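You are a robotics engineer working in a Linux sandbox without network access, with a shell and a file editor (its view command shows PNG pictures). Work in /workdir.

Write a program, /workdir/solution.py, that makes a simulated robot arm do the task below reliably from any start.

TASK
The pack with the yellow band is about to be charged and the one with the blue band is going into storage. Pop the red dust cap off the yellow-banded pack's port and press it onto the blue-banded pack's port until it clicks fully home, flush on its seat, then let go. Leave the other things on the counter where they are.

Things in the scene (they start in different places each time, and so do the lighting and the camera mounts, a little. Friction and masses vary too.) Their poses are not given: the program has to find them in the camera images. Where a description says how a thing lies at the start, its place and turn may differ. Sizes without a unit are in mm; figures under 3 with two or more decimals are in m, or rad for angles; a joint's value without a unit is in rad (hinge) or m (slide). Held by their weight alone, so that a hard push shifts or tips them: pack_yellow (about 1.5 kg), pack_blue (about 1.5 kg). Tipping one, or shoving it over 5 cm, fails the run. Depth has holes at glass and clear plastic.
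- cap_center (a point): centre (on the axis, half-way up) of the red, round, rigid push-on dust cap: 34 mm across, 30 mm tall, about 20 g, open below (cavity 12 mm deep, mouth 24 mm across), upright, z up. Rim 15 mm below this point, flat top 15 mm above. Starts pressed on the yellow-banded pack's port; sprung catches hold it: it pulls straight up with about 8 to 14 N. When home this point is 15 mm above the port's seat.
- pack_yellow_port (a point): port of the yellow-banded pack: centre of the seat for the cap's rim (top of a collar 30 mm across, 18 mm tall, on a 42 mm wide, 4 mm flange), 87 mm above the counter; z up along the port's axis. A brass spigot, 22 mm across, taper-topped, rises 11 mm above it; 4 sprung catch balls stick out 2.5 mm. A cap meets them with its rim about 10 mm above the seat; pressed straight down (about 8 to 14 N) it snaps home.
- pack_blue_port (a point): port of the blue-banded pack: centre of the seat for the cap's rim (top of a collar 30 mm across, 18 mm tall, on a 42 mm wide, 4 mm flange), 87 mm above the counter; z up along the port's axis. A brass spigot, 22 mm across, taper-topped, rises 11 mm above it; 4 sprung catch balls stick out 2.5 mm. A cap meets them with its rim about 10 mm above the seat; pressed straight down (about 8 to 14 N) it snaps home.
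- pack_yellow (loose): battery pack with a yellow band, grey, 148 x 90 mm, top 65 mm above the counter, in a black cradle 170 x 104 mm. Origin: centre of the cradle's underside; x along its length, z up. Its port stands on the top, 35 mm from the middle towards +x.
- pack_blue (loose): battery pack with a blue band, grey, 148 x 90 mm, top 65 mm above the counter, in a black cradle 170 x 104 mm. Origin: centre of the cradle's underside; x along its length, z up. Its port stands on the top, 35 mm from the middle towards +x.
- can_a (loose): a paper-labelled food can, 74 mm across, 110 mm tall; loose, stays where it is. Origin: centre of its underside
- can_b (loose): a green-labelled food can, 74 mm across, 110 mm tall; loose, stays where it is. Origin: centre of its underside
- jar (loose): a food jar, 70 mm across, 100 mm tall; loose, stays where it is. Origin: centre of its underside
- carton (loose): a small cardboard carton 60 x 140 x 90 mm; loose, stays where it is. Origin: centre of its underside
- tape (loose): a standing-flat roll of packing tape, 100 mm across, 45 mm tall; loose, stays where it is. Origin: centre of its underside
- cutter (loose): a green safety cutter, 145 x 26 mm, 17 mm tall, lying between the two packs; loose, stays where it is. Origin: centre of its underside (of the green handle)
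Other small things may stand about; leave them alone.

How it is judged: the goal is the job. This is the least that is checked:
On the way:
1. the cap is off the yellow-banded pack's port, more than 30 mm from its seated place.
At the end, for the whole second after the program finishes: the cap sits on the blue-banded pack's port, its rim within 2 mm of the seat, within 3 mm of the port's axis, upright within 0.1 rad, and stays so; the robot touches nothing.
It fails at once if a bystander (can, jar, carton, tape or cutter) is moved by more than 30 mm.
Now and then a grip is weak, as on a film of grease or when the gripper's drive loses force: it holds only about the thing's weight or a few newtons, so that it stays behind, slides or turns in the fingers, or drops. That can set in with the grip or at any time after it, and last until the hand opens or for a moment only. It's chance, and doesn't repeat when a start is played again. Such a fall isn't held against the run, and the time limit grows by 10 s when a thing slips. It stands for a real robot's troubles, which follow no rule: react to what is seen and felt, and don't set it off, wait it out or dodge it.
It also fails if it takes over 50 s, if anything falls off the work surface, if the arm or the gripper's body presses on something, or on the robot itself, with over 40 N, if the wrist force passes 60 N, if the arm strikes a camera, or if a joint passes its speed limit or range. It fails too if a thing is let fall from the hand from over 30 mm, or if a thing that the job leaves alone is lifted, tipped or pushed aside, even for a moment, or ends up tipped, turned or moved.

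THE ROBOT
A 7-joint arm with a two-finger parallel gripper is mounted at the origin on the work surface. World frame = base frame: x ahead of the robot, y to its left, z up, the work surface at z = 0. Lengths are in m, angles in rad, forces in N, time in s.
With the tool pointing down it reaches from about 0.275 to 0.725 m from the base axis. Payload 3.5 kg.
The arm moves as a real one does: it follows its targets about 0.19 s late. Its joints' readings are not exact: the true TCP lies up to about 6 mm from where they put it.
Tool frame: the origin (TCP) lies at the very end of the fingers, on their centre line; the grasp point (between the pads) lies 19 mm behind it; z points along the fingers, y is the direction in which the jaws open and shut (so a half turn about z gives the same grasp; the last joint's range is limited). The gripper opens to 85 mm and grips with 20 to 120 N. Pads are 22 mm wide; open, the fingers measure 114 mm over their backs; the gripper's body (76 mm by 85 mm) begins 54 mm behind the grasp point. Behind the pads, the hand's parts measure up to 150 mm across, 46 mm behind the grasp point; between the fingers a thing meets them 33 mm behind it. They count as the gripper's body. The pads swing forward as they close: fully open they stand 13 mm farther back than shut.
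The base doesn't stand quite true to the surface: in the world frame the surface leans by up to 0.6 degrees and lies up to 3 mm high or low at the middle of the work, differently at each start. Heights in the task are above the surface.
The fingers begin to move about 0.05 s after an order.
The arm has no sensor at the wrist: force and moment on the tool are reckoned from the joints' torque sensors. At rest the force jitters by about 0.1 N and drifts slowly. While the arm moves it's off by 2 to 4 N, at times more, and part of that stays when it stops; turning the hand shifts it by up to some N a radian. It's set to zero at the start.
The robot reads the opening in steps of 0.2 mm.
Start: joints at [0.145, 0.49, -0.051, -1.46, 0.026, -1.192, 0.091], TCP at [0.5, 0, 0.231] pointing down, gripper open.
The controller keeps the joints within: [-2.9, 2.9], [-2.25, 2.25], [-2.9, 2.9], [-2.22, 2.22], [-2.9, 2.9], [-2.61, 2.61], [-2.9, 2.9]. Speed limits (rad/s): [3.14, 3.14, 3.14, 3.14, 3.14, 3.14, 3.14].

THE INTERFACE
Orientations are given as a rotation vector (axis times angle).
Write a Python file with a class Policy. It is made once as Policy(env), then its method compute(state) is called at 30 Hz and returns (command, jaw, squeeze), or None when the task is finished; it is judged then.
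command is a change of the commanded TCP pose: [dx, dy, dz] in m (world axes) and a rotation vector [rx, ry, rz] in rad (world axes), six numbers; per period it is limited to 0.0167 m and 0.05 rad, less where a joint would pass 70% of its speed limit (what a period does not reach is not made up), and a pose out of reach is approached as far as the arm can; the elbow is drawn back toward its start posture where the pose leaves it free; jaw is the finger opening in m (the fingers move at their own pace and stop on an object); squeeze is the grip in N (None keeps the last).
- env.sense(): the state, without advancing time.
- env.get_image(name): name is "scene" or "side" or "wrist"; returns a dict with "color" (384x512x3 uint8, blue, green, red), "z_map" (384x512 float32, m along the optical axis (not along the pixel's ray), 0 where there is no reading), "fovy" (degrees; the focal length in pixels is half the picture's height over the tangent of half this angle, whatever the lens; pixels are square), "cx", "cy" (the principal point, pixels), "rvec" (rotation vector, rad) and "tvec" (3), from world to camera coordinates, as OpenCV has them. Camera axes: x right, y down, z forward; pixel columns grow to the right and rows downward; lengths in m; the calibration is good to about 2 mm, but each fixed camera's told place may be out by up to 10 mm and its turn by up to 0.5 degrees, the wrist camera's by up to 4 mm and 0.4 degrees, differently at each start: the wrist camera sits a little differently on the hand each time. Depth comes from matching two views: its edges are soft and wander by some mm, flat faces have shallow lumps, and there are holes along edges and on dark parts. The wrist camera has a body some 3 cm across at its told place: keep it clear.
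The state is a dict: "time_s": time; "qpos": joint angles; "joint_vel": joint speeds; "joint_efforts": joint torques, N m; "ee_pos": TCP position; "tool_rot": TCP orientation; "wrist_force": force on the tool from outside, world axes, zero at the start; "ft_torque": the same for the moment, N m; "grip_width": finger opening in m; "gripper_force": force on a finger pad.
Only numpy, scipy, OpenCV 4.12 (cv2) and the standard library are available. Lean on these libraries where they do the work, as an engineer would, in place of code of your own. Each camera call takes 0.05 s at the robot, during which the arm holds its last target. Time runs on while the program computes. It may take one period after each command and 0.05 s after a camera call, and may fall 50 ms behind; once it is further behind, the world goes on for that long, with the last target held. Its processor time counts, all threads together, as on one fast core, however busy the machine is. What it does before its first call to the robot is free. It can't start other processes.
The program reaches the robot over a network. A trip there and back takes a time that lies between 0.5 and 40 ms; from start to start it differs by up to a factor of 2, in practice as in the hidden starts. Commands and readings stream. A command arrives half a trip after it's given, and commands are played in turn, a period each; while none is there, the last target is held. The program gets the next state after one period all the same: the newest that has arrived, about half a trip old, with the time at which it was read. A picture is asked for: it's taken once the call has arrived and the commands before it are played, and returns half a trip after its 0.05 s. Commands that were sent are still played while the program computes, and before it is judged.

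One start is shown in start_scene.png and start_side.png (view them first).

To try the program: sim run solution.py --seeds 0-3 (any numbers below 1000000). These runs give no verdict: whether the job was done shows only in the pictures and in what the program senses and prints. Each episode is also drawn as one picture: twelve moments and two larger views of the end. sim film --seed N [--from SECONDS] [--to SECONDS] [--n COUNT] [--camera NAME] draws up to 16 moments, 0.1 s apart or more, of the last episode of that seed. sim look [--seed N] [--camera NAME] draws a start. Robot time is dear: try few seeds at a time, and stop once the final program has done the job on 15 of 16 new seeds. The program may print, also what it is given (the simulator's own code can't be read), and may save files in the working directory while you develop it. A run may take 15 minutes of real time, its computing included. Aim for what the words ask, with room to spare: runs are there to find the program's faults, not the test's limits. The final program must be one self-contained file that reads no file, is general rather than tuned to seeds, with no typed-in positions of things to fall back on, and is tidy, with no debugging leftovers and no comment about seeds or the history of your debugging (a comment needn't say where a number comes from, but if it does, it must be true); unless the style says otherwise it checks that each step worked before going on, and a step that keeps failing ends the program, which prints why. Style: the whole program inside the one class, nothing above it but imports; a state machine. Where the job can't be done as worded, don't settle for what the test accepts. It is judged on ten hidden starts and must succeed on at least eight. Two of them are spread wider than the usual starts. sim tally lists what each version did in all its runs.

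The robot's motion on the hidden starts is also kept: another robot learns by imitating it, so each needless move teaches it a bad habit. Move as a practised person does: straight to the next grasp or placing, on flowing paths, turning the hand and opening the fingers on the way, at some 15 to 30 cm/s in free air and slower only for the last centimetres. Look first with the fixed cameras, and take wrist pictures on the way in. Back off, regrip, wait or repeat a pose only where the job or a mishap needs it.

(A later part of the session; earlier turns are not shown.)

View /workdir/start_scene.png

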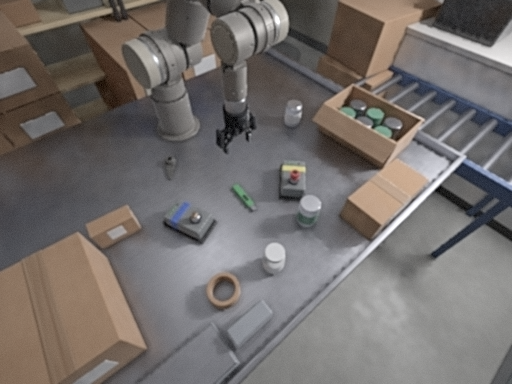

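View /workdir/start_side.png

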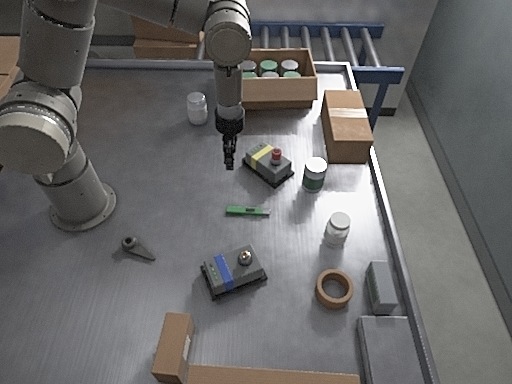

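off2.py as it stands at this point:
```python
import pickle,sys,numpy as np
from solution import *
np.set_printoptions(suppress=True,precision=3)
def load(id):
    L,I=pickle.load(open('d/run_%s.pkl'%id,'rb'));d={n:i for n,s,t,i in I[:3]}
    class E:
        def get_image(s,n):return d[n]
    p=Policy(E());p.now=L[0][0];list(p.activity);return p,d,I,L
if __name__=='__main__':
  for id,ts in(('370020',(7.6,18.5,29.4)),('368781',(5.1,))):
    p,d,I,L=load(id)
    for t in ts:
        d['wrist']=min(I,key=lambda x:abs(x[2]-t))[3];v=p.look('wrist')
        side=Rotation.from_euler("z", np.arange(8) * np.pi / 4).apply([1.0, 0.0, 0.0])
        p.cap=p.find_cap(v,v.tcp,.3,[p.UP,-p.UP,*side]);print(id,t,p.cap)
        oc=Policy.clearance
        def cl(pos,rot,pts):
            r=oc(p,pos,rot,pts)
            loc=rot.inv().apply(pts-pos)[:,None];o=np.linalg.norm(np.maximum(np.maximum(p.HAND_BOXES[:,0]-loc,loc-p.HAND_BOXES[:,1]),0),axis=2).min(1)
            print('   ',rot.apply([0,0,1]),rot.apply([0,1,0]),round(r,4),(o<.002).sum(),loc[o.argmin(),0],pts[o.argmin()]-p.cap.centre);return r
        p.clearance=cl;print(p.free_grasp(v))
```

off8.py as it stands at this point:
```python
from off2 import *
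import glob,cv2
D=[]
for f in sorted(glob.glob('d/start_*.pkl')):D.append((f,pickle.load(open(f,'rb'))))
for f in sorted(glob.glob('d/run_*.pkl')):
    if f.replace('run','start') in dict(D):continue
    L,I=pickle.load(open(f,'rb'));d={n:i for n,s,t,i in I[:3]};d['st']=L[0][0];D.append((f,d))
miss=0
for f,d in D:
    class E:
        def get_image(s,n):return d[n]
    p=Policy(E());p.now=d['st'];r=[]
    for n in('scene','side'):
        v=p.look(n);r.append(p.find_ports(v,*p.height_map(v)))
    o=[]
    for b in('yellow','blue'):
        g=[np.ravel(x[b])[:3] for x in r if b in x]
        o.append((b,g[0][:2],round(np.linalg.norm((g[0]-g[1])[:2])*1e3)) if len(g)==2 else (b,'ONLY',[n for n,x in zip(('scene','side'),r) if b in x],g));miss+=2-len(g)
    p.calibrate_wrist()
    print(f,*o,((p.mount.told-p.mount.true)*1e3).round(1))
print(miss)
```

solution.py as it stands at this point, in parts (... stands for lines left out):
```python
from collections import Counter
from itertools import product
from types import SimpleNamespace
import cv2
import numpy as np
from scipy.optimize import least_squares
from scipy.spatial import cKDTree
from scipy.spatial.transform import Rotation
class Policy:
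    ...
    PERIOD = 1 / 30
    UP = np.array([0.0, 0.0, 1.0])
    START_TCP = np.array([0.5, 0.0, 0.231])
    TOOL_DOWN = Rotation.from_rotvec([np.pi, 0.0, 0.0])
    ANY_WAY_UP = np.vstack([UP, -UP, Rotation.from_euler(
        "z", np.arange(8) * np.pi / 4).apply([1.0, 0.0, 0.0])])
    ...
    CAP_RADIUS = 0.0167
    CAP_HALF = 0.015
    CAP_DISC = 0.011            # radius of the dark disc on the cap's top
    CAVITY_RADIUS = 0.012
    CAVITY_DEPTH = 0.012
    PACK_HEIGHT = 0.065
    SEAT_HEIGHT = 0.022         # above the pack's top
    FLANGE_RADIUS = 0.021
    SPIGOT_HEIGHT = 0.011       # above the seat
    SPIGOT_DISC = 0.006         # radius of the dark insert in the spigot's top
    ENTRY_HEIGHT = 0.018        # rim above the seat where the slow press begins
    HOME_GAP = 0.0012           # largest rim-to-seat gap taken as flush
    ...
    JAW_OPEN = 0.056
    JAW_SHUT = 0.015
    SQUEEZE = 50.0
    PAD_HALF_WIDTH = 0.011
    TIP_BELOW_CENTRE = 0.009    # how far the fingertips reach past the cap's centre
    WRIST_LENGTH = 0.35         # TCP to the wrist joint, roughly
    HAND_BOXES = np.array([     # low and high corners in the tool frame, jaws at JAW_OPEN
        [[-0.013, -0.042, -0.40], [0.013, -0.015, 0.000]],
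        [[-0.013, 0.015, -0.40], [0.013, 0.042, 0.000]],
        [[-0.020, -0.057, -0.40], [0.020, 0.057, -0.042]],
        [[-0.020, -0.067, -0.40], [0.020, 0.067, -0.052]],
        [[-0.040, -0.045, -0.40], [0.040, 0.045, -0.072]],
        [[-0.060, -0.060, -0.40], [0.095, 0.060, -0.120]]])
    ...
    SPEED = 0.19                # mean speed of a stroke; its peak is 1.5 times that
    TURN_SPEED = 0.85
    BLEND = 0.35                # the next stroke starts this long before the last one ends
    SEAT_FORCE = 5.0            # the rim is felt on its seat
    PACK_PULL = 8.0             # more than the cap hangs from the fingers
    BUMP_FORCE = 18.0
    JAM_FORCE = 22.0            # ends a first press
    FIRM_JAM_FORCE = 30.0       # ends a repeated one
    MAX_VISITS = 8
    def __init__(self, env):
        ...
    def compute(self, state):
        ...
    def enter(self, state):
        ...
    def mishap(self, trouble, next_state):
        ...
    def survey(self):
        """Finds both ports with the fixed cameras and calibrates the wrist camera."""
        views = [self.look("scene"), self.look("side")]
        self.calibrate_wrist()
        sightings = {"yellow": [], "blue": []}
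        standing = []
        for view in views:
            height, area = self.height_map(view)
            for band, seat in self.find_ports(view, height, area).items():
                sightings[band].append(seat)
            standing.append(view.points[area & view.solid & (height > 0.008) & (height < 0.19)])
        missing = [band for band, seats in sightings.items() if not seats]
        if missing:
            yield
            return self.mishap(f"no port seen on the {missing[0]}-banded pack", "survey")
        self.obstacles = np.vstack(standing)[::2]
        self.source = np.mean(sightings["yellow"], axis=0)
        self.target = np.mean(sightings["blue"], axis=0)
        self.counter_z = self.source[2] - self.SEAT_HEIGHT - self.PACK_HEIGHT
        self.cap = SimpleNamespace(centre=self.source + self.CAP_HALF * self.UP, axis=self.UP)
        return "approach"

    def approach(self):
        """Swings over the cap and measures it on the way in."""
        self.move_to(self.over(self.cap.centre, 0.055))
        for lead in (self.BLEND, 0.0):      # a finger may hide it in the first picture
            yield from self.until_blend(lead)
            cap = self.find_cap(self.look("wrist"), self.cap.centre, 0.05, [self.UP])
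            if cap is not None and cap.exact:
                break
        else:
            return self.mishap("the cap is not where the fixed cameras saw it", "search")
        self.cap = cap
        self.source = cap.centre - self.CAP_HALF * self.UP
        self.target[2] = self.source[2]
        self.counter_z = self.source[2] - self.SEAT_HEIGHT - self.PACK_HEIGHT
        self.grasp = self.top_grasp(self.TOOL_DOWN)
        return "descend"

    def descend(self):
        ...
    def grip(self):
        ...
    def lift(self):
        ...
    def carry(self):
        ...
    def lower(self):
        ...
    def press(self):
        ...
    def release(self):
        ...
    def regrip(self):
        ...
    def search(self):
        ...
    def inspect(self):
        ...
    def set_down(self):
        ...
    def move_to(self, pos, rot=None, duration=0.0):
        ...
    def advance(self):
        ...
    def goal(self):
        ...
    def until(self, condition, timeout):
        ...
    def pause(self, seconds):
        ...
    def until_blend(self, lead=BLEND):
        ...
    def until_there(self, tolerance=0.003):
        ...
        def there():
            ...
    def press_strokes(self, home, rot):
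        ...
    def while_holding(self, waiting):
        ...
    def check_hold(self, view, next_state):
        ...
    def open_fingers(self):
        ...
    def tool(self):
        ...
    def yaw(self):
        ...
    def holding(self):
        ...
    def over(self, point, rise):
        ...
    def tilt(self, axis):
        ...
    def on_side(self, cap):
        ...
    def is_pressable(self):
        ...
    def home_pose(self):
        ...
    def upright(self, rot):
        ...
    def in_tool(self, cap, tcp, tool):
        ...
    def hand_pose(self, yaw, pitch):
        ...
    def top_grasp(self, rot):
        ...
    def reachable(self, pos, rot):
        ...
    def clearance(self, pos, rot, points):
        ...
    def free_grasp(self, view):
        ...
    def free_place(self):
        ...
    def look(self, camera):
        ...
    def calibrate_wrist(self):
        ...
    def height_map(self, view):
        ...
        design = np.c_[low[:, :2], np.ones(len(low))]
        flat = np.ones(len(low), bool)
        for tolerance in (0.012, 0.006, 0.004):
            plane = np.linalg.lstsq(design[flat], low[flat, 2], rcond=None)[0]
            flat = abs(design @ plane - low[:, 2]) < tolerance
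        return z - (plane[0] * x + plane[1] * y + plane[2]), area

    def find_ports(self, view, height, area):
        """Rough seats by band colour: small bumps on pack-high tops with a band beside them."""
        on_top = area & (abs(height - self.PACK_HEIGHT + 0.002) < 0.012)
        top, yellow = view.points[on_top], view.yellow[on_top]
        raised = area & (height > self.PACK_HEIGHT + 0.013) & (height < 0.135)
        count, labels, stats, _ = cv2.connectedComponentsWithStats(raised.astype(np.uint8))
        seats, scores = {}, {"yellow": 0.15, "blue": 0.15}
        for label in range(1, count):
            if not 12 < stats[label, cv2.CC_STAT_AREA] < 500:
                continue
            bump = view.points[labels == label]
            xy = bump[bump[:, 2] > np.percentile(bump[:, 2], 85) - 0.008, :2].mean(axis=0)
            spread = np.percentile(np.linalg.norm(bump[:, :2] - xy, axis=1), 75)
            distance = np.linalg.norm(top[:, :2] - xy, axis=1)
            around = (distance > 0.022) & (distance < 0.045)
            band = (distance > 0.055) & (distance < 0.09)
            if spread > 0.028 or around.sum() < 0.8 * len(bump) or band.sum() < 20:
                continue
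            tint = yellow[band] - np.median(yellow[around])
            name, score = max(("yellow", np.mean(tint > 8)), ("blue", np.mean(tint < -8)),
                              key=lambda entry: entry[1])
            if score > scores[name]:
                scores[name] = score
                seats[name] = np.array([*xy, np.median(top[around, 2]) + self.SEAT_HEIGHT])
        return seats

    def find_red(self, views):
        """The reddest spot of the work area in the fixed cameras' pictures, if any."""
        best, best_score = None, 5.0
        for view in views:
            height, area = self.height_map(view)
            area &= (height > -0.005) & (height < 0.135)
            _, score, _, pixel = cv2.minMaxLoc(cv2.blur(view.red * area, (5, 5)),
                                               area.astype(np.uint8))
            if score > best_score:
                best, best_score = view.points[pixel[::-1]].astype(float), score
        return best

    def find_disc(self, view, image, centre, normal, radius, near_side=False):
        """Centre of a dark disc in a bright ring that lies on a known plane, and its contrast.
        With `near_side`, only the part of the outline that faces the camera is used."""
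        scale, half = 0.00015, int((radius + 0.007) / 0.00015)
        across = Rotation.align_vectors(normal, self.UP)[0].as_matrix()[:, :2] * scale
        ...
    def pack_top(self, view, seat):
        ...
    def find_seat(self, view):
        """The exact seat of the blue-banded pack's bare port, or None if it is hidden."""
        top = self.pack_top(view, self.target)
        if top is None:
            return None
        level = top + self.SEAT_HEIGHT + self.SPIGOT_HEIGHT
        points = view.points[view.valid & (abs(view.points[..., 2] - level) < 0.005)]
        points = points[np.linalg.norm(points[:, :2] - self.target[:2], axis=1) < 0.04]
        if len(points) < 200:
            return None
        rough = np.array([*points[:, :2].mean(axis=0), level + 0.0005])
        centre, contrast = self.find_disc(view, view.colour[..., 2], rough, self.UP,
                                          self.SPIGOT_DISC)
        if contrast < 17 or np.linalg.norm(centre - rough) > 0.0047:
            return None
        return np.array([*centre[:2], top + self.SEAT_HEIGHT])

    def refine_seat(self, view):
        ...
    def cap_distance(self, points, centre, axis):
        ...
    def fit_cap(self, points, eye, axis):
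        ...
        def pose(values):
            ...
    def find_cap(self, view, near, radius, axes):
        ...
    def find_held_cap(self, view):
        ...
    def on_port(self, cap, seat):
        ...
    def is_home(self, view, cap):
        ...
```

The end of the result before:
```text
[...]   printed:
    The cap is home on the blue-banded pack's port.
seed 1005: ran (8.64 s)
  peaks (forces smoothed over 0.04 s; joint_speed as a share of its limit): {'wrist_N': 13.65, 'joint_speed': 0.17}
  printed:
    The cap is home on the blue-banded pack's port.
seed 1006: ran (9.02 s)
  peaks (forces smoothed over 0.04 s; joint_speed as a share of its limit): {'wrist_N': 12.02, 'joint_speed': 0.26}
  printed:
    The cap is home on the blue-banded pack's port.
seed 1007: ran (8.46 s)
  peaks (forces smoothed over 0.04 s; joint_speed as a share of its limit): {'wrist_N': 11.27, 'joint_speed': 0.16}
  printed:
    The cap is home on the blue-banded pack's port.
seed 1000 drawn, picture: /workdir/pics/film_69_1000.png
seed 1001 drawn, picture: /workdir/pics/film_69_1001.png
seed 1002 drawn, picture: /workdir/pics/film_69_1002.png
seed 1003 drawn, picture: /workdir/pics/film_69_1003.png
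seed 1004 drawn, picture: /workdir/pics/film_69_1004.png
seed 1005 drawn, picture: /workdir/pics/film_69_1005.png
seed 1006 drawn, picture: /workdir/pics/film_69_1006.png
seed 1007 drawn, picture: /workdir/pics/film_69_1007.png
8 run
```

```bash
cd /workdir; sim film --seed 1001 --from 4.4 --to 6.6 --n 12 --camera wrist; cp pics/part_0_1001.png d/p1001.png 2>/dev/null || ls -t pics | head -2; cat solution.py dbg_tail.py > dbg.py; sim run dbg.py --seeds 1001; sim run solution.py --seeds 1008-1015
```

```text
picture: /workdir/pics/part_1_1001.png
part_1_1001.png
film_69_1007.png
seed 1001: ran (8.26 s)
  peaks (forces smoothed over 0.04 s; joint_speed as a share of its limit): {'wrist_N': 11.97, 'joint_speed': 0.17}
  printed:
      cap approach [520.1 131.8 104.1] [ 0.004 -0.014  1.   ] mis 0.54 True True inhand [ 13.5 -91.2 103.9] gap 0.39
      disc 0.006 52.1 [-0.6 -1.7  0. ]
      seat [ 603.7 -262.6   87.3] coarse [ 604.1 -257.4   89.1] tcp [ 578. -198.  170.]
      cap carry [ 578.2 -197.9  170.3] [0.002 0.011 1.   ] mis 0.46 True True inhand [ 0.4 -0.  -0.5] gap None
      disc 0.021 32.2 [-0.6  0.   0. ]
      cap lower [ 600.5 -260.3  145.4] [0.009 0.005 1.   ] mis 0.46 True True inhand [ 0.2 -0.  -0.5] gap None
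      cap press [ 603.3 -262.9  102.6] [0.001 0.005 1.   ] mis 0.46 True True inhand [ 0.3 -0.1 -0.5] gap 0.41
      cap release [ 602.8 -262.3  102.7] [ 0.006 -0.002  1.   ] mis 0.54 True True inhand [-1.  -0.7 45.1] gap 0.36
    The cap is home on the blue-banded pack's port.
    360405 survey@0.0 approach@0.0 descend@0.7 grip@1.7 lift@1.9 carry@2.5 lower@4.3 press@4.9 release@6.0 done@6.9
      F descend [-0.6 -1.1 -0.8] [1.4 0.6 1.7]
      F grip [-2.2 -2.7  0.3] [-0.4 -0.1 20.3]
      F lift [ -2.3  -2.1 -10.4] [3.  1.3 8.8]
      F press [-1.4 -1.1 -1.2] [1.3 2.8 9.6]
seed 1001 drawn, picture: /workdir/pics/film_70_1001.png
1 run
seed 1008: ran (8.84 s)
  peaks (forces smoothed over 0.04 s; joint_speed as a share of its limit): {'wrist_N': 10.93, 'joint_speed': 0.17}
  printed:
    The cap is home on the blue-banded pack's port.
seed 1009: ran (7.89 s)
  peaks (forces smoothed over 0.04 s; joint_speed as a share of its limit): {'wrist_N': 13.95, 'joint_speed': 0.16}
  printed:
    The cap is home on the blue-banded pack's port.
seed 1010: ran (8.04 s)
  peaks (forces smoothed over 0.04 s; joint_speed as a share of its limit): {'wrist_N': 13.44, 'joint_speed': 0.22}
  printed:
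    The cap is home on the blue-banded pack's port.
seed 1011: ran (9.37 s)
  peaks (forces smoothed over 0.04 s; joint_speed as a share of its limit): {'wrist_N': 11.44, 'joint_speed': 0.17}
  printed:
    The cap is home on the blue-banded pack's port.
seed 1012: ran (9.22 s)
  peaks (forces smoothed over 0.04 s; joint_speed as a share of its limit): {'wrist_N': 10.88, 'joint_speed': 0.19}
  printed:
    The cap is home on the blue-banded pack's port.
seed 1013: ran (13.02 s)
  peaks (forces smoothed over 0.04 s; joint_speed as a share of its limit): {'wrist_N': 10.27, 'joint_speed': 0.21}
  printed:
    2.9 s, lift: the cap slipped out of the fingers
    5.0 s, lift: the cap slipped out of the fingers
    The cap is home on the blue-banded pack's port.
seed 1014: ran (9.29 s)
  peaks (forces smoothed over 0.04 s; joint_speed as a share of its limit): {'wrist_N': 8.22, 'joint_speed': 0.18}
  printed:
    4.2 s, carry: the blue-banded pack's port is not in view
    4.8 s, carry: the blue-banded pack's port is not in view
    5.3 s, carry: the blue-banded pack's port is not in view
    5.8 s, carry: the blue-banded pack's port is not in view
    6.3 s, carry: the blue-banded pack's port is not in view
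    6.9 s, carry: the blue-banded pack's port is not in view
    7.4 s, carry: the blue-banded pack's port is not in view
    7.9 s, carry: the blue-banded pack's port is not in view
    Giving up: 'carry' keeps failing (the blue-banded pack's port is not in view).
seed 1015: ran (9.57 s)
  peaks (forces smoothed over 0.04 s; joint_speed as a share of its limit): {'wrist_N': 12.84, 'joint_speed': 0.19}
  printed:
    0.2 s, survey: no port seen on the blue-banded pack
    0.5 s, survey: no port seen on the blue-banded pack
    0.7 s, survey: no port seen on the blue-banded pack
    0.9 s, survey: no port seen on the blue-banded pack
    The cap is home on the blue-banded pack's port.
seed 1008 drawn, picture: /workdir/pics/film_78_1008.png
seed 1009 drawn, picture: /workdir/pics/film_78_1009.png
seed 1010 drawn, picture: /workdir/pics/film_78_1010.png
seed 1011 drawn, picture: /workdir/pics/film_78_1011.png
seed 1012 drawn, picture: /workdir/pics/film_78_1012.png
seed 1013 drawn, picture: /workdir/pics/film_78_1013.png
seed 1014 drawn, picture: /workdir/pics/film_78_1014.png
seed 1015 drawn, picture: /workdir/pics/film_78_1015.png
8 run
```

```bash
cd /workdir; sim run dbg.py --seeds 1014-1015 | cut -c1-170 | awk 'NR<14||/seed|survey@|home/'
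```

View /workdir/pics/part_1_1001.png

```text
seed 1014: ran (9.29 s)
  peaks (forces smoothed over 0.04 s; joint_speed as a share of its limit): {'wrist_N': 8.22, 'joint_speed': 0.18}
  printed:
      cap approach [ 495.3 -139.9  104.2] [-0.011  0.014  1.   ] mis 0.51 True True inhand [-5.8 86.8 97.4] gap 0.15
      disc 0.006 12.7 [2.5 3.2 0. ]
      seat None coarse [479.  158.   89.2] tcp [472.  84. 170.]
      disc 0.006 10.0 [4.5 1.5 0. ]
      seat None coarse [479.  158.   89.2] tcp [454. 150. 170.]
    4.2 s, carry: the blue-banded pack's port is not in view
      disc 0.006 12.3 [-5. -5.  0.]
      seat None coarse [479.  158.   89.2] tcp [448. 155. 170.]
      disc 0.006 14.3 [4.9 0.6 0. ]
      seat None coarse [479.  158.   89.2] tcp [446. 157. 170.]
    374257 survey@0.0 approach@0.0 descend@0.7 grip@1.7 lift@1.9 carry@2.5 carry@4.2 carry@4.8 carry@5.3 carry@5.8 carry@6.3 carry@6.9 carry@7.4 carry@7.9
seed 1015: ran (9.57 s)
    The cap is home on the blue-banded pack's port.
    363567 survey@0.0 survey@0.2 survey@0.5 survey@0.7 survey@0.9 approach@0.9 descend@1.9 grip@3.0 lift@3.2 carry@3.8 lower@5.6 press@6.3 release@7.3 done@8.2
seed 1014 drawn, picture: /workdir/pics/film_80_1014.png
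seed 1015 drawn, picture: /workdir/pics/film_80_1015.png
```

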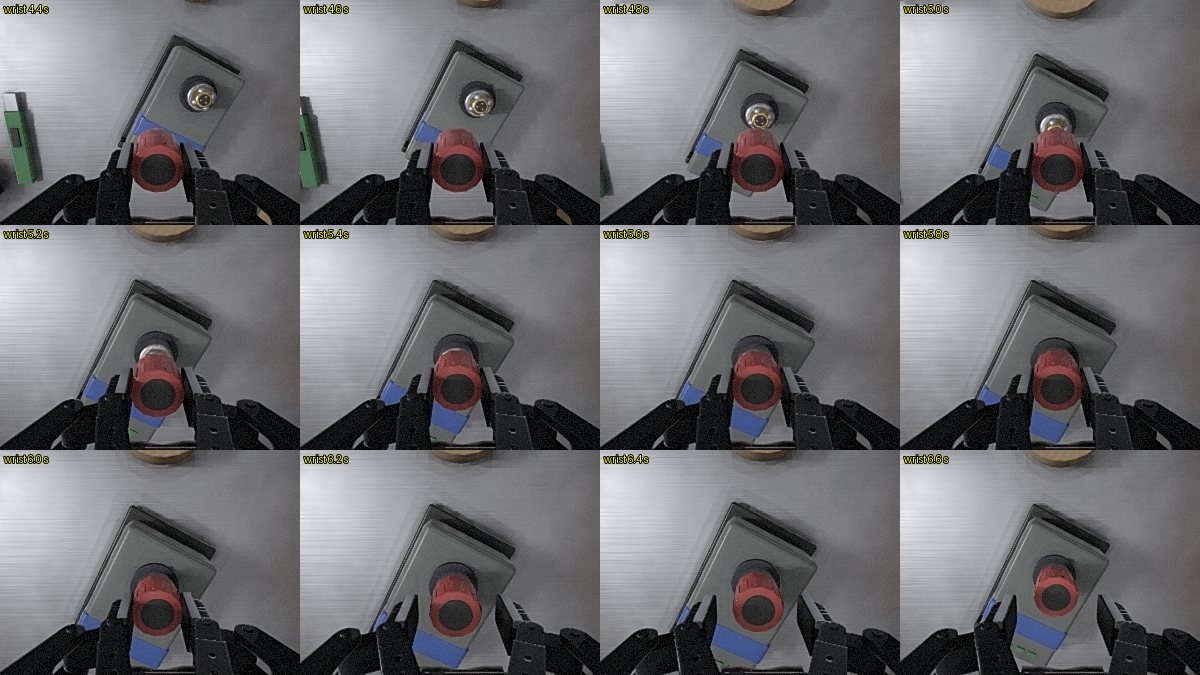

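```bash
cd /workdir; cat > off9.py <<'E'
from off2 import *
import cv2
A=pickle.load(open('d/run_374257.pkl','rb'))[1];B=pickle.load(open('d/run_363567.pkl','rb'))[1]
def hm(p,v):
    im=cv2.applyColorMap(np.clip((v.points[...,2]+.02)/.16*255,0,255).astype(np.uint8),cv2.COLORMAP_TURBO);im[~v.valid]=0;return im
rows=[]
for I,ks in((A,(0,1,5)),(B,(0,1,16))):
    d={}
    class E:
        def get_image(s,n):return d['x']
    p=Policy(E());r=[]
    for k in ks:
        d['x']=I[k][3];v=p.look('scene');r.append(np.vstack([v.colour,hm(p,v)]))
        if I[k][0]!='wrist':print(I[k][0],p.find_ports(v,*p.height_map(v)))
    rows.append(np.hstack(r))
cv2.imwrite('d/a.png',np.vstack(rows))
E
python3 off9.py
```

View /workdir/d/a.png

```text
scene {'blue': array([0.491, 0.197, 0.076], dtype=float32), 'yellow': array([ 0.501, -0.142,  0.081], dtype=float32)}
side {'blue': array([0.467, 0.119, 0.076], dtype=float32), 'yellow': array([ 0.496, -0.146,  0.081], dtype=float32)}
scene {'yellow': array([ 0.439, -0.186,  0.083], dtype=float32)}
side {'yellow': array([ 0.44 , -0.175,  0.088], dtype=float32)}
```

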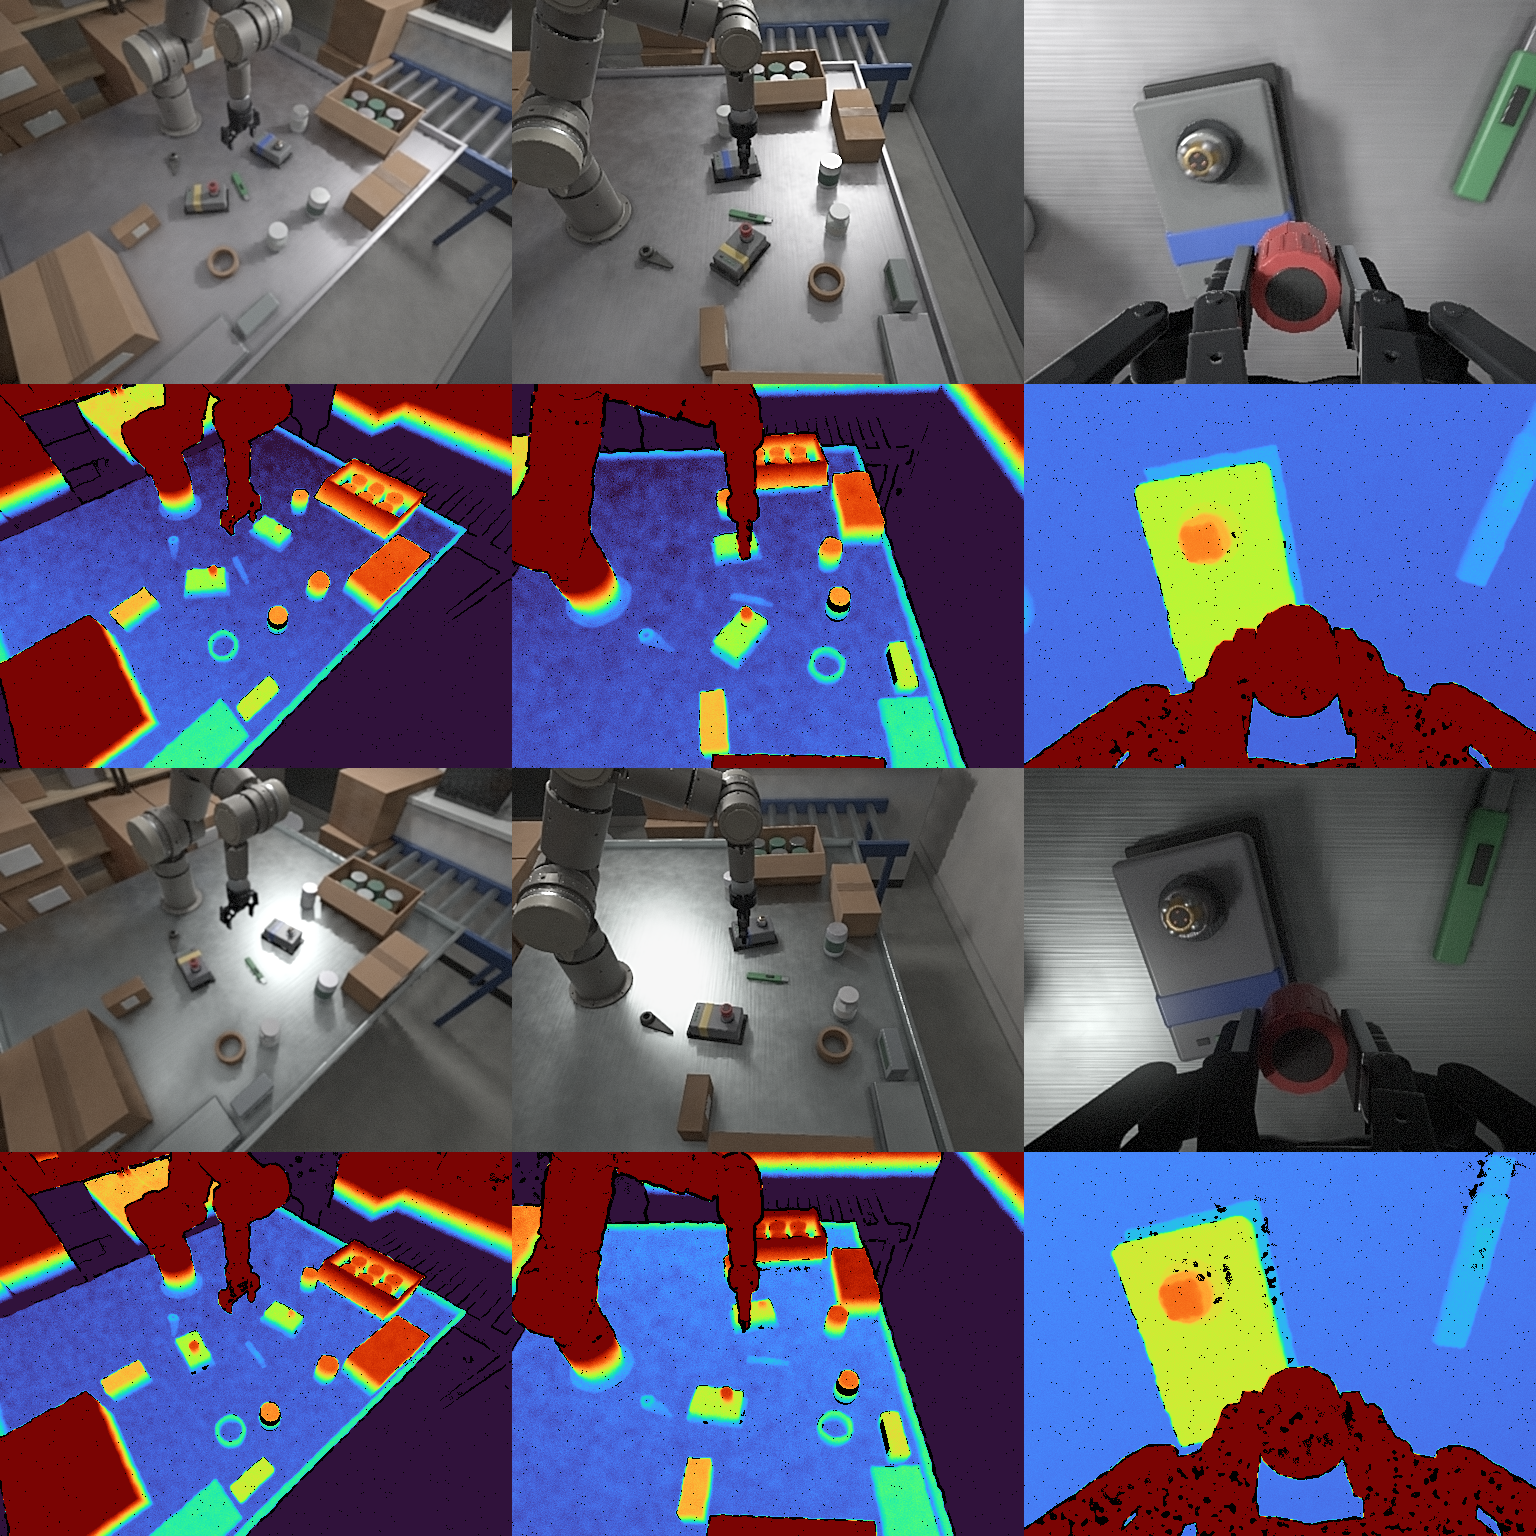

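```bash
cd /workdir; python3 - <<'E'
s=open('solution.py').read()
def rep(a,b):
    global s
    assert s.count(a)==1,a
    s=s.replace(a,b)
a=s.index('    def find_ports(');b=s.index('    def find_red(')
s=s[:a]+'''    def find_ports(self, view, height, area):
        """Sightings (band, score, seat) of port-sized bumps on pack-high tops. A bump's height
        tells the capped port from the bare one; the band beside it must not be of the other
        colour, and the more of the right colour shows, the higher the score."""
        on_top = area & (abs(height - self.PACK_HEIGHT + 0.002) < 0.012)
        top, yellow = view.points[on_top], view.yellow[on_top]
        raised = area & view.solid & (height > self.PACK_HEIGHT + 0.013) & (height < 0.135)
        count, labels, stats, _ = cv2.connectedComponentsWithStats(raised.astype(np.uint8))
        for label in range(1, count):
            if not 10 < stats[label, cv2.CC_STAT_AREA] < 500:
                continue
            bump = view.points[labels == label]
            peak = np.percentile(bump[:, 2], 85)
            xy = bump[bump[:, 2] > peak - 0.008, :2].mean(axis=0)
            spread = np.percentile(np.linalg.norm(bump[:, :2] - xy, axis=1), 75)
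            distance = np.linalg.norm(top[:, :2] - xy, axis=1)
            around = (distance > 0.022) & (distance < 0.045)
            beside = (distance > 0.055) & (distance < 0.09)
            if spread > 0.028 or around.sum() < max(60, 0.8 * len(bump)):
                continue
            seat = np.array([*xy, np.median(top[around, 2]) + self.SEAT_HEIGHT], float)
            if not 0.002 < peak - seat[2] < 2 * self.CAP_HALF + 0.008:
                continue
            band, sign = ("yellow", 1) if peak - seat[2] > 0.02 else ("blue", -1)
            tint = sign * (yellow[beside] - np.median(yellow[around]))
            score = (np.sum(tint > 5) - np.sum(tint < -5)) / max(len(tint), 50)
            if score > -0.1:
                yield band, score, seat

    def merge_sightings(self, sightings, band):
        """The mean of the best sighting of a band's port and those that agree with it."""
        ranked = sorted((s for s in sightings if s[0] == band), key=lambda s: -s[1])
        if not ranked:
            return None
        seats = np.array([seat for _, _, seat in ranked])
        return seats[np.linalg.norm(seats - seats[0], axis=1) < 0.035].mean(axis=0)

'''+s[b:]
a=s.index('        sightings = {"yellow"');b=s.index('        self.counter_z = self.source[2]')
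s=s[:a]+'''        sightings, standing = [], []
        for view in views:
            height, area = self.height_map(view)
            sightings += self.find_ports(view, height, area)
            standing.append(view.points[area & view.solid & (height > 0.008) & (height < 0.19)])
        self.source = self.merge_sightings(sightings, "yellow")
        self.target = self.merge_sightings(sightings, "blue")
        if self.source is None or self.target is None:
            yield
            missing = "capped" if self.source is None else "bare"
            return self.mishap(f"the fixed cameras see no {missing} port", "survey")
        self.obstacles = np.vstack(standing)[::2]
'''+s[b:]
rep('''        points = points[np.linalg.norm(points[:, :2] - self.target[:2], axis=1) < 0.04]
        if len(points) < 200:
            return None
        rough = np.array([*points[:, :2].mean(axis=0), level + 0.0005])
''','''        middle = self.target[:2]
        for radius in (0.045, 0.03, 0.02):
            near = np.linalg.norm(points[:, :2] - middle, axis=1) < radius
            if near.sum() < 100:
                return None
            middle = points[near, :2].mean(axis=0)
        rough = np.array([*middle, level + 0.0005])
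''')
open('solution.py','w').write(s)
E
cat > off8.py <<'E'
from off2 import *
import glob,cv2
D=[]
for f in sorted(glob.glob('d/start_*.pkl')):D.append((f,pickle.load(open(f,'rb'))))
for f in sorted(glob.glob('d/run_*.pkl')):
    if f.replace('run','start') in dict(D):continue
    L,I=pickle.load(open(f,'rb'));d={n:i for n,s,t,i in I[:3]};d['st']=L[0][0];D.append((f,d))
for f,d in D:
    class E:
        def get_image(s,n):return d[n]
    p=Policy(E());p.now=d['st'];r=[];S=[]
    for n in('scene','side'):
        v=p.look(n);q=list(p.find_ports(v,*p.height_map(v)));S+=q;r+=[(n,)+x for x in q]
    m={b:p.merge_sightings(S,b) for b in('yellow','blue')}
    print(f[2:-4],' '.join('%s/%s %.2f %dmm;'%(n,b[0],s,np.linalg.norm(x-m[b])*1e3) for n,b,s,x in sorted(r,key=lambda x:x[1])),'' if len(r)==4 else '<<<<')
E
python3 off8.py
cat > off10.py <<'E'
from off2 import *
import glob
for f in sorted(glob.glob('d/run_*.pkl')):
    p,d,I,L=load(f[6:-4]);o=[]
    od=Policy.find_disc
    def fd(*a,**k):r=od(p,*a,**k);o.append(round(r[1]));return r
    p.find_disc=fd
    n,s,t,i=[x for x in I if x[1]=='carry'][-1];d['wrist']=i;v=p.look('wrist');seat=p.find_seat(v)
    c=p.find_cap(v,v.tcp,.045,[p.UP])
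    print(f,seat,o,c and (c.exact,round(c.misfit*1e3,2)))
E
python3 off10.py
```

```text
start_299530 scene/b 0.89 4mm; side/b 0.77 4mm; scene/y 0.95 6mm; side/y 0.89 6mm; 
start_303560 scene/b 0.89 12mm; side/b 0.72 12mm; scene/y 0.92 8mm; side/y 0.83 8mm; 
start_313040 scene/b 0.90 6mm; side/b 0.68 6mm; scene/y 0.90 9mm; side/y 0.79 9mm; 
start_318284 scene/b 0.86 6mm; side/b 0.74 6mm; scene/y 0.93 6mm; side/y 0.76 6mm; 
start_321243 scene/b 0.92 9mm; side/b 0.79 9mm; scene/y 0.89 7mm; side/y 0.65 7mm; 
start_324698 scene/b 0.88 8mm; side/b 0.80 8mm; scene/y 0.77 7mm; side/y 0.88 7mm; 
start_324975 scene/b 0.90 3mm; side/b 0.76 3mm; scene/y 0.98 0mm; <<<<
start_326842 scene/b 0.87 6mm; side/b 0.70 6mm; scene/y 0.94 6mm; side/y 0.80 6mm; 
start_329191 scene/b 0.88 3mm; side/b 0.77 3mm; scene/y 0.92 1mm; side/y 0.80 1mm; 
start_334302 scene/b 0.88 6mm; side/b 0.76 6mm; scene/y 0.88 6mm; side/y 0.81 6mm; 
start_336710 scene/b 0.92 6mm; side/b 0.78 6mm; scene/y 0.88 5mm; side/y 0.90 5mm; 
start_337995 scene/b 0.88 3mm; side/b 0.84 3mm; scene/y 0.89 7mm; side/y 0.82 7mm; 
start_340955 scene/b 0.86 4mm; side/b 0.72 4mm; scene/y 0.92 3mm; side/y 0.79 3mm; 
start_341254 scene/b 0.87 3mm; side/b 0.74 3mm; scene/y 0.96 7mm; side/y 0.71 7mm; 
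start_345689 scene/b 0.86 15mm; side/b 0.74 15mm; scene/y 0.95 12mm; side/y 0.78 12mm; 
start_346225 scene/b 0.84 4mm; side/b 0.74 4mm; scene/y 0.89 2mm; side/y 0.87 2mm; 
start_346787 scene/b 0.87 2mm; side/b 0.67 2mm; scene/y 0.94 1mm; side/y 0.76 1mm; 
start_347529 scene/b 0.91 5mm; side/b 0.77 5mm; scene/y 0.95 5mm; side/y 0.88 5mm; 
start_352087 scene/b 0.88 6mm; side/b 0.74 6mm; scene/y 0.88 7mm; side/y 0.89 7mm; 
start_353238 scene/b 0.92 7mm; side/b 0.79 7mm; scene/y 0.87 8mm; side/y 0.66 8mm; 
start_354891 scene/b 0.87 9mm; side/b 0.75 9mm; scene/y 0.93 12mm; side/y 0.90 12mm; 
start_357018 scene/b 0.92 7mm; side/b 0.79 7mm; scene/y 0.94 7mm; side/y 0.54 7mm; 
start_361539 scene/b 0.91 4mm; side/b 0.86 4mm; scene/y 0.87 4mm; side/y 0.84 4mm; 
start_363001 scene/b 0.89 6mm; side/b 0.87 6mm; scene/y 0.94 7mm; side/y 0.79 7mm; 
start_363759 scene/b 0.88 6mm; side/b 0.79 6mm; scene/y 0.94 5mm; side/y 0.80 5mm; 
start_364549 scene/b 0.88 7mm; side/b 0.70 7mm; scene/y 0.92 7mm; side/y 0.82 7mm; 
start_369525 scene/b 0.92 3mm; side/b 0.85 3mm; scene/y 0.86 2mm; side/y 0.92 2mm; 
start_371132 scene/b 0.91 11mm; side/b 0.74 11mm; scene/y 0.90 12mm; side/y 0.81 12mm; 
start_374863 scene/b 0.91 8mm; side/b 0.62 8mm; scene/y 0.95 9mm; side/y 0.92 9mm; 
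start_375329 scene/b 0.89 5mm; side/b 0.88 5mm; scene/y 0.94 5mm; side/y 0.79 5mm; 
run_322386 scene/b 0.85 9mm; side/b 0.67 9mm; scene/y 0.91 10mm; side/y 0.72 10mm; 
run_324562 scene/b 0.94 3mm; side/b 0.81 3mm; scene/y 0.91 4mm; side/y 0.92 4mm; 
run_336011 scene/b 0.91 11mm; side/b 0.44 11mm; scene/y 0.95 8mm; side/y 0.81 8mm; 
run_339242 scene/b 0.86 7mm; side/b 0.81 7mm; scene/y 0.92 4mm; side/y 0.83 4mm; 
run_344338 scene/b 0.86 0mm; scene/y 0.92 6mm; side/y 0.83 6mm; <<<<
run_353959 scene/b 0.88 7mm; side/b 0.73 7mm; scene/y 0.91 0mm; <<<<
run_360405 scene/b 0.88 2mm; side/b 0.76 2mm; scene/y 0.90 3mm; side/y 0.84 3mm; 
run_363567 scene/b 0.45 5mm; side/b 0.04 5mm; scene/y 0.93 5mm; side/y 0.81 5mm; 
run_368781 scene/b 0.85 3mm; side/b 0.67 3mm; scene/y 0.91 3mm; side/y 0.79 3mm; 
run_370020 scene/b 0.77 2mm; side/b 0.72 2mm; scene/y 0.84 2mm; side/y 0.85 2mm; 
run_372839 scene/b 0.86 6mm; side/b 0.56 6mm; scene/y 0.93 6mm; side/y 0.83 6mm; 
run_374257 scene/b 0.91 0mm; scene/y 0.86 4mm; side/y 0.75 4mm; <<<<
run_378067 scene/b 0.85 3mm; side/b 0.71 3mm; scene/y 0.90 4mm; side/y 0.78 4mm; 
run_379411 scene/b 0.90 9mm; side/b 0.78 9mm; scene/y 0.91 10mm; side/y 0.83 10mm; 
run_383317 scene/b 0.93 1mm; side/b 0.79 1mm; scene/y 0.94 0mm; <<<<
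run_394387 scene/b 0.82 5mm; side/b 0.62 5mm; scene/y 0.90 6mm; side/y 0.38 6mm; 
d/run_322386.pkl [ 0.615 -0.145  0.092] [58, 13] (True, np.float64(0.47))
d/run_324562.pkl [ 0.421 -0.238  0.086] [32, 12] (True, np.float64(0.42))
d/run_336011.pkl [0.572 0.27  0.093] [82, 13] (True, np.float64(0.49))
d/run_337995.pkl [0.669 0.18  0.092] [78, 14] (True, np.float64(0.43))
d/run_339242.pkl [0.667 0.216 0.093] [90, 14] (True, np.float64(0.45))
d/run_340955.pkl [0.676 0.254 0.085] [100, 15] (True, np.float64(0.46))
d/run_344338.pkl [0.497 0.146 0.094] [65, 14] (True, np.float64(0.49))
d/run_346225.pkl [ 0.513 -0.277  0.087] [58, 12] (True, np.float64(0.48))
d/run_346787.pkl [0.622 0.045 0.091] [94, 13] (True, np.float64(0.44))
d/run_347529.pkl [ 0.519 -0.101  0.09 ] [71, 11] (True, np.float64(0.5))
d/run_352087.pkl [ 0.508 -0.051  0.093] [67, 14] (True, np.float64(0.43))
d/run_353959.pkl [ 0.51  -0.167  0.092] [74, 14] (True, np.float64(0.52))
d/run_360405.pkl [ 0.604 -0.263  0.087] [52, 13] (True, np.float64(0.46))
d/run_361539.pkl [0.605 0.201 0.089] [94, 14] (True, np.float64(0.46))
d/run_363567.pkl [0.548 0.217 0.093] [68, 11] (True, np.float64(0.46))
d/run_363759.pkl [0.592 0.115 0.091] [54, 11] (True, np.float64(0.43))
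d/run_368781.pkl [0.597 0.243 0.095] [98, 13] (True, np.float64(0.45))
d/run_370020.pkl [ 0.563 -0.113  0.095] [68, 14] (True, np.float64(0.45))
d/run_372839.pkl [0.557 0.216 0.09 ] [91, 11] (True, np.float64(0.44))
d/run_374257.pkl [0.484 0.204 0.088] [87, 14] (True, np.float64(0.42))
d/run_375329.pkl [0.581 0.233 0.09 ] [67, 14] (True, np.float64(0.42))
d/run_378067.pkl [0.674 0.135 0.09 ] [73, 10] (True, np.float64(0.48))
d/run_379411.pkl [0.688 0.164 0.095] [96, 12] (True, np.float64(0.45))
d/run_383317.pkl None [29, 11] (True, np.float64(0.45))
d/run_394387.pkl [ 0.594 -0.243  0.088] [53, 13] (True, np.float64(0.46))
```

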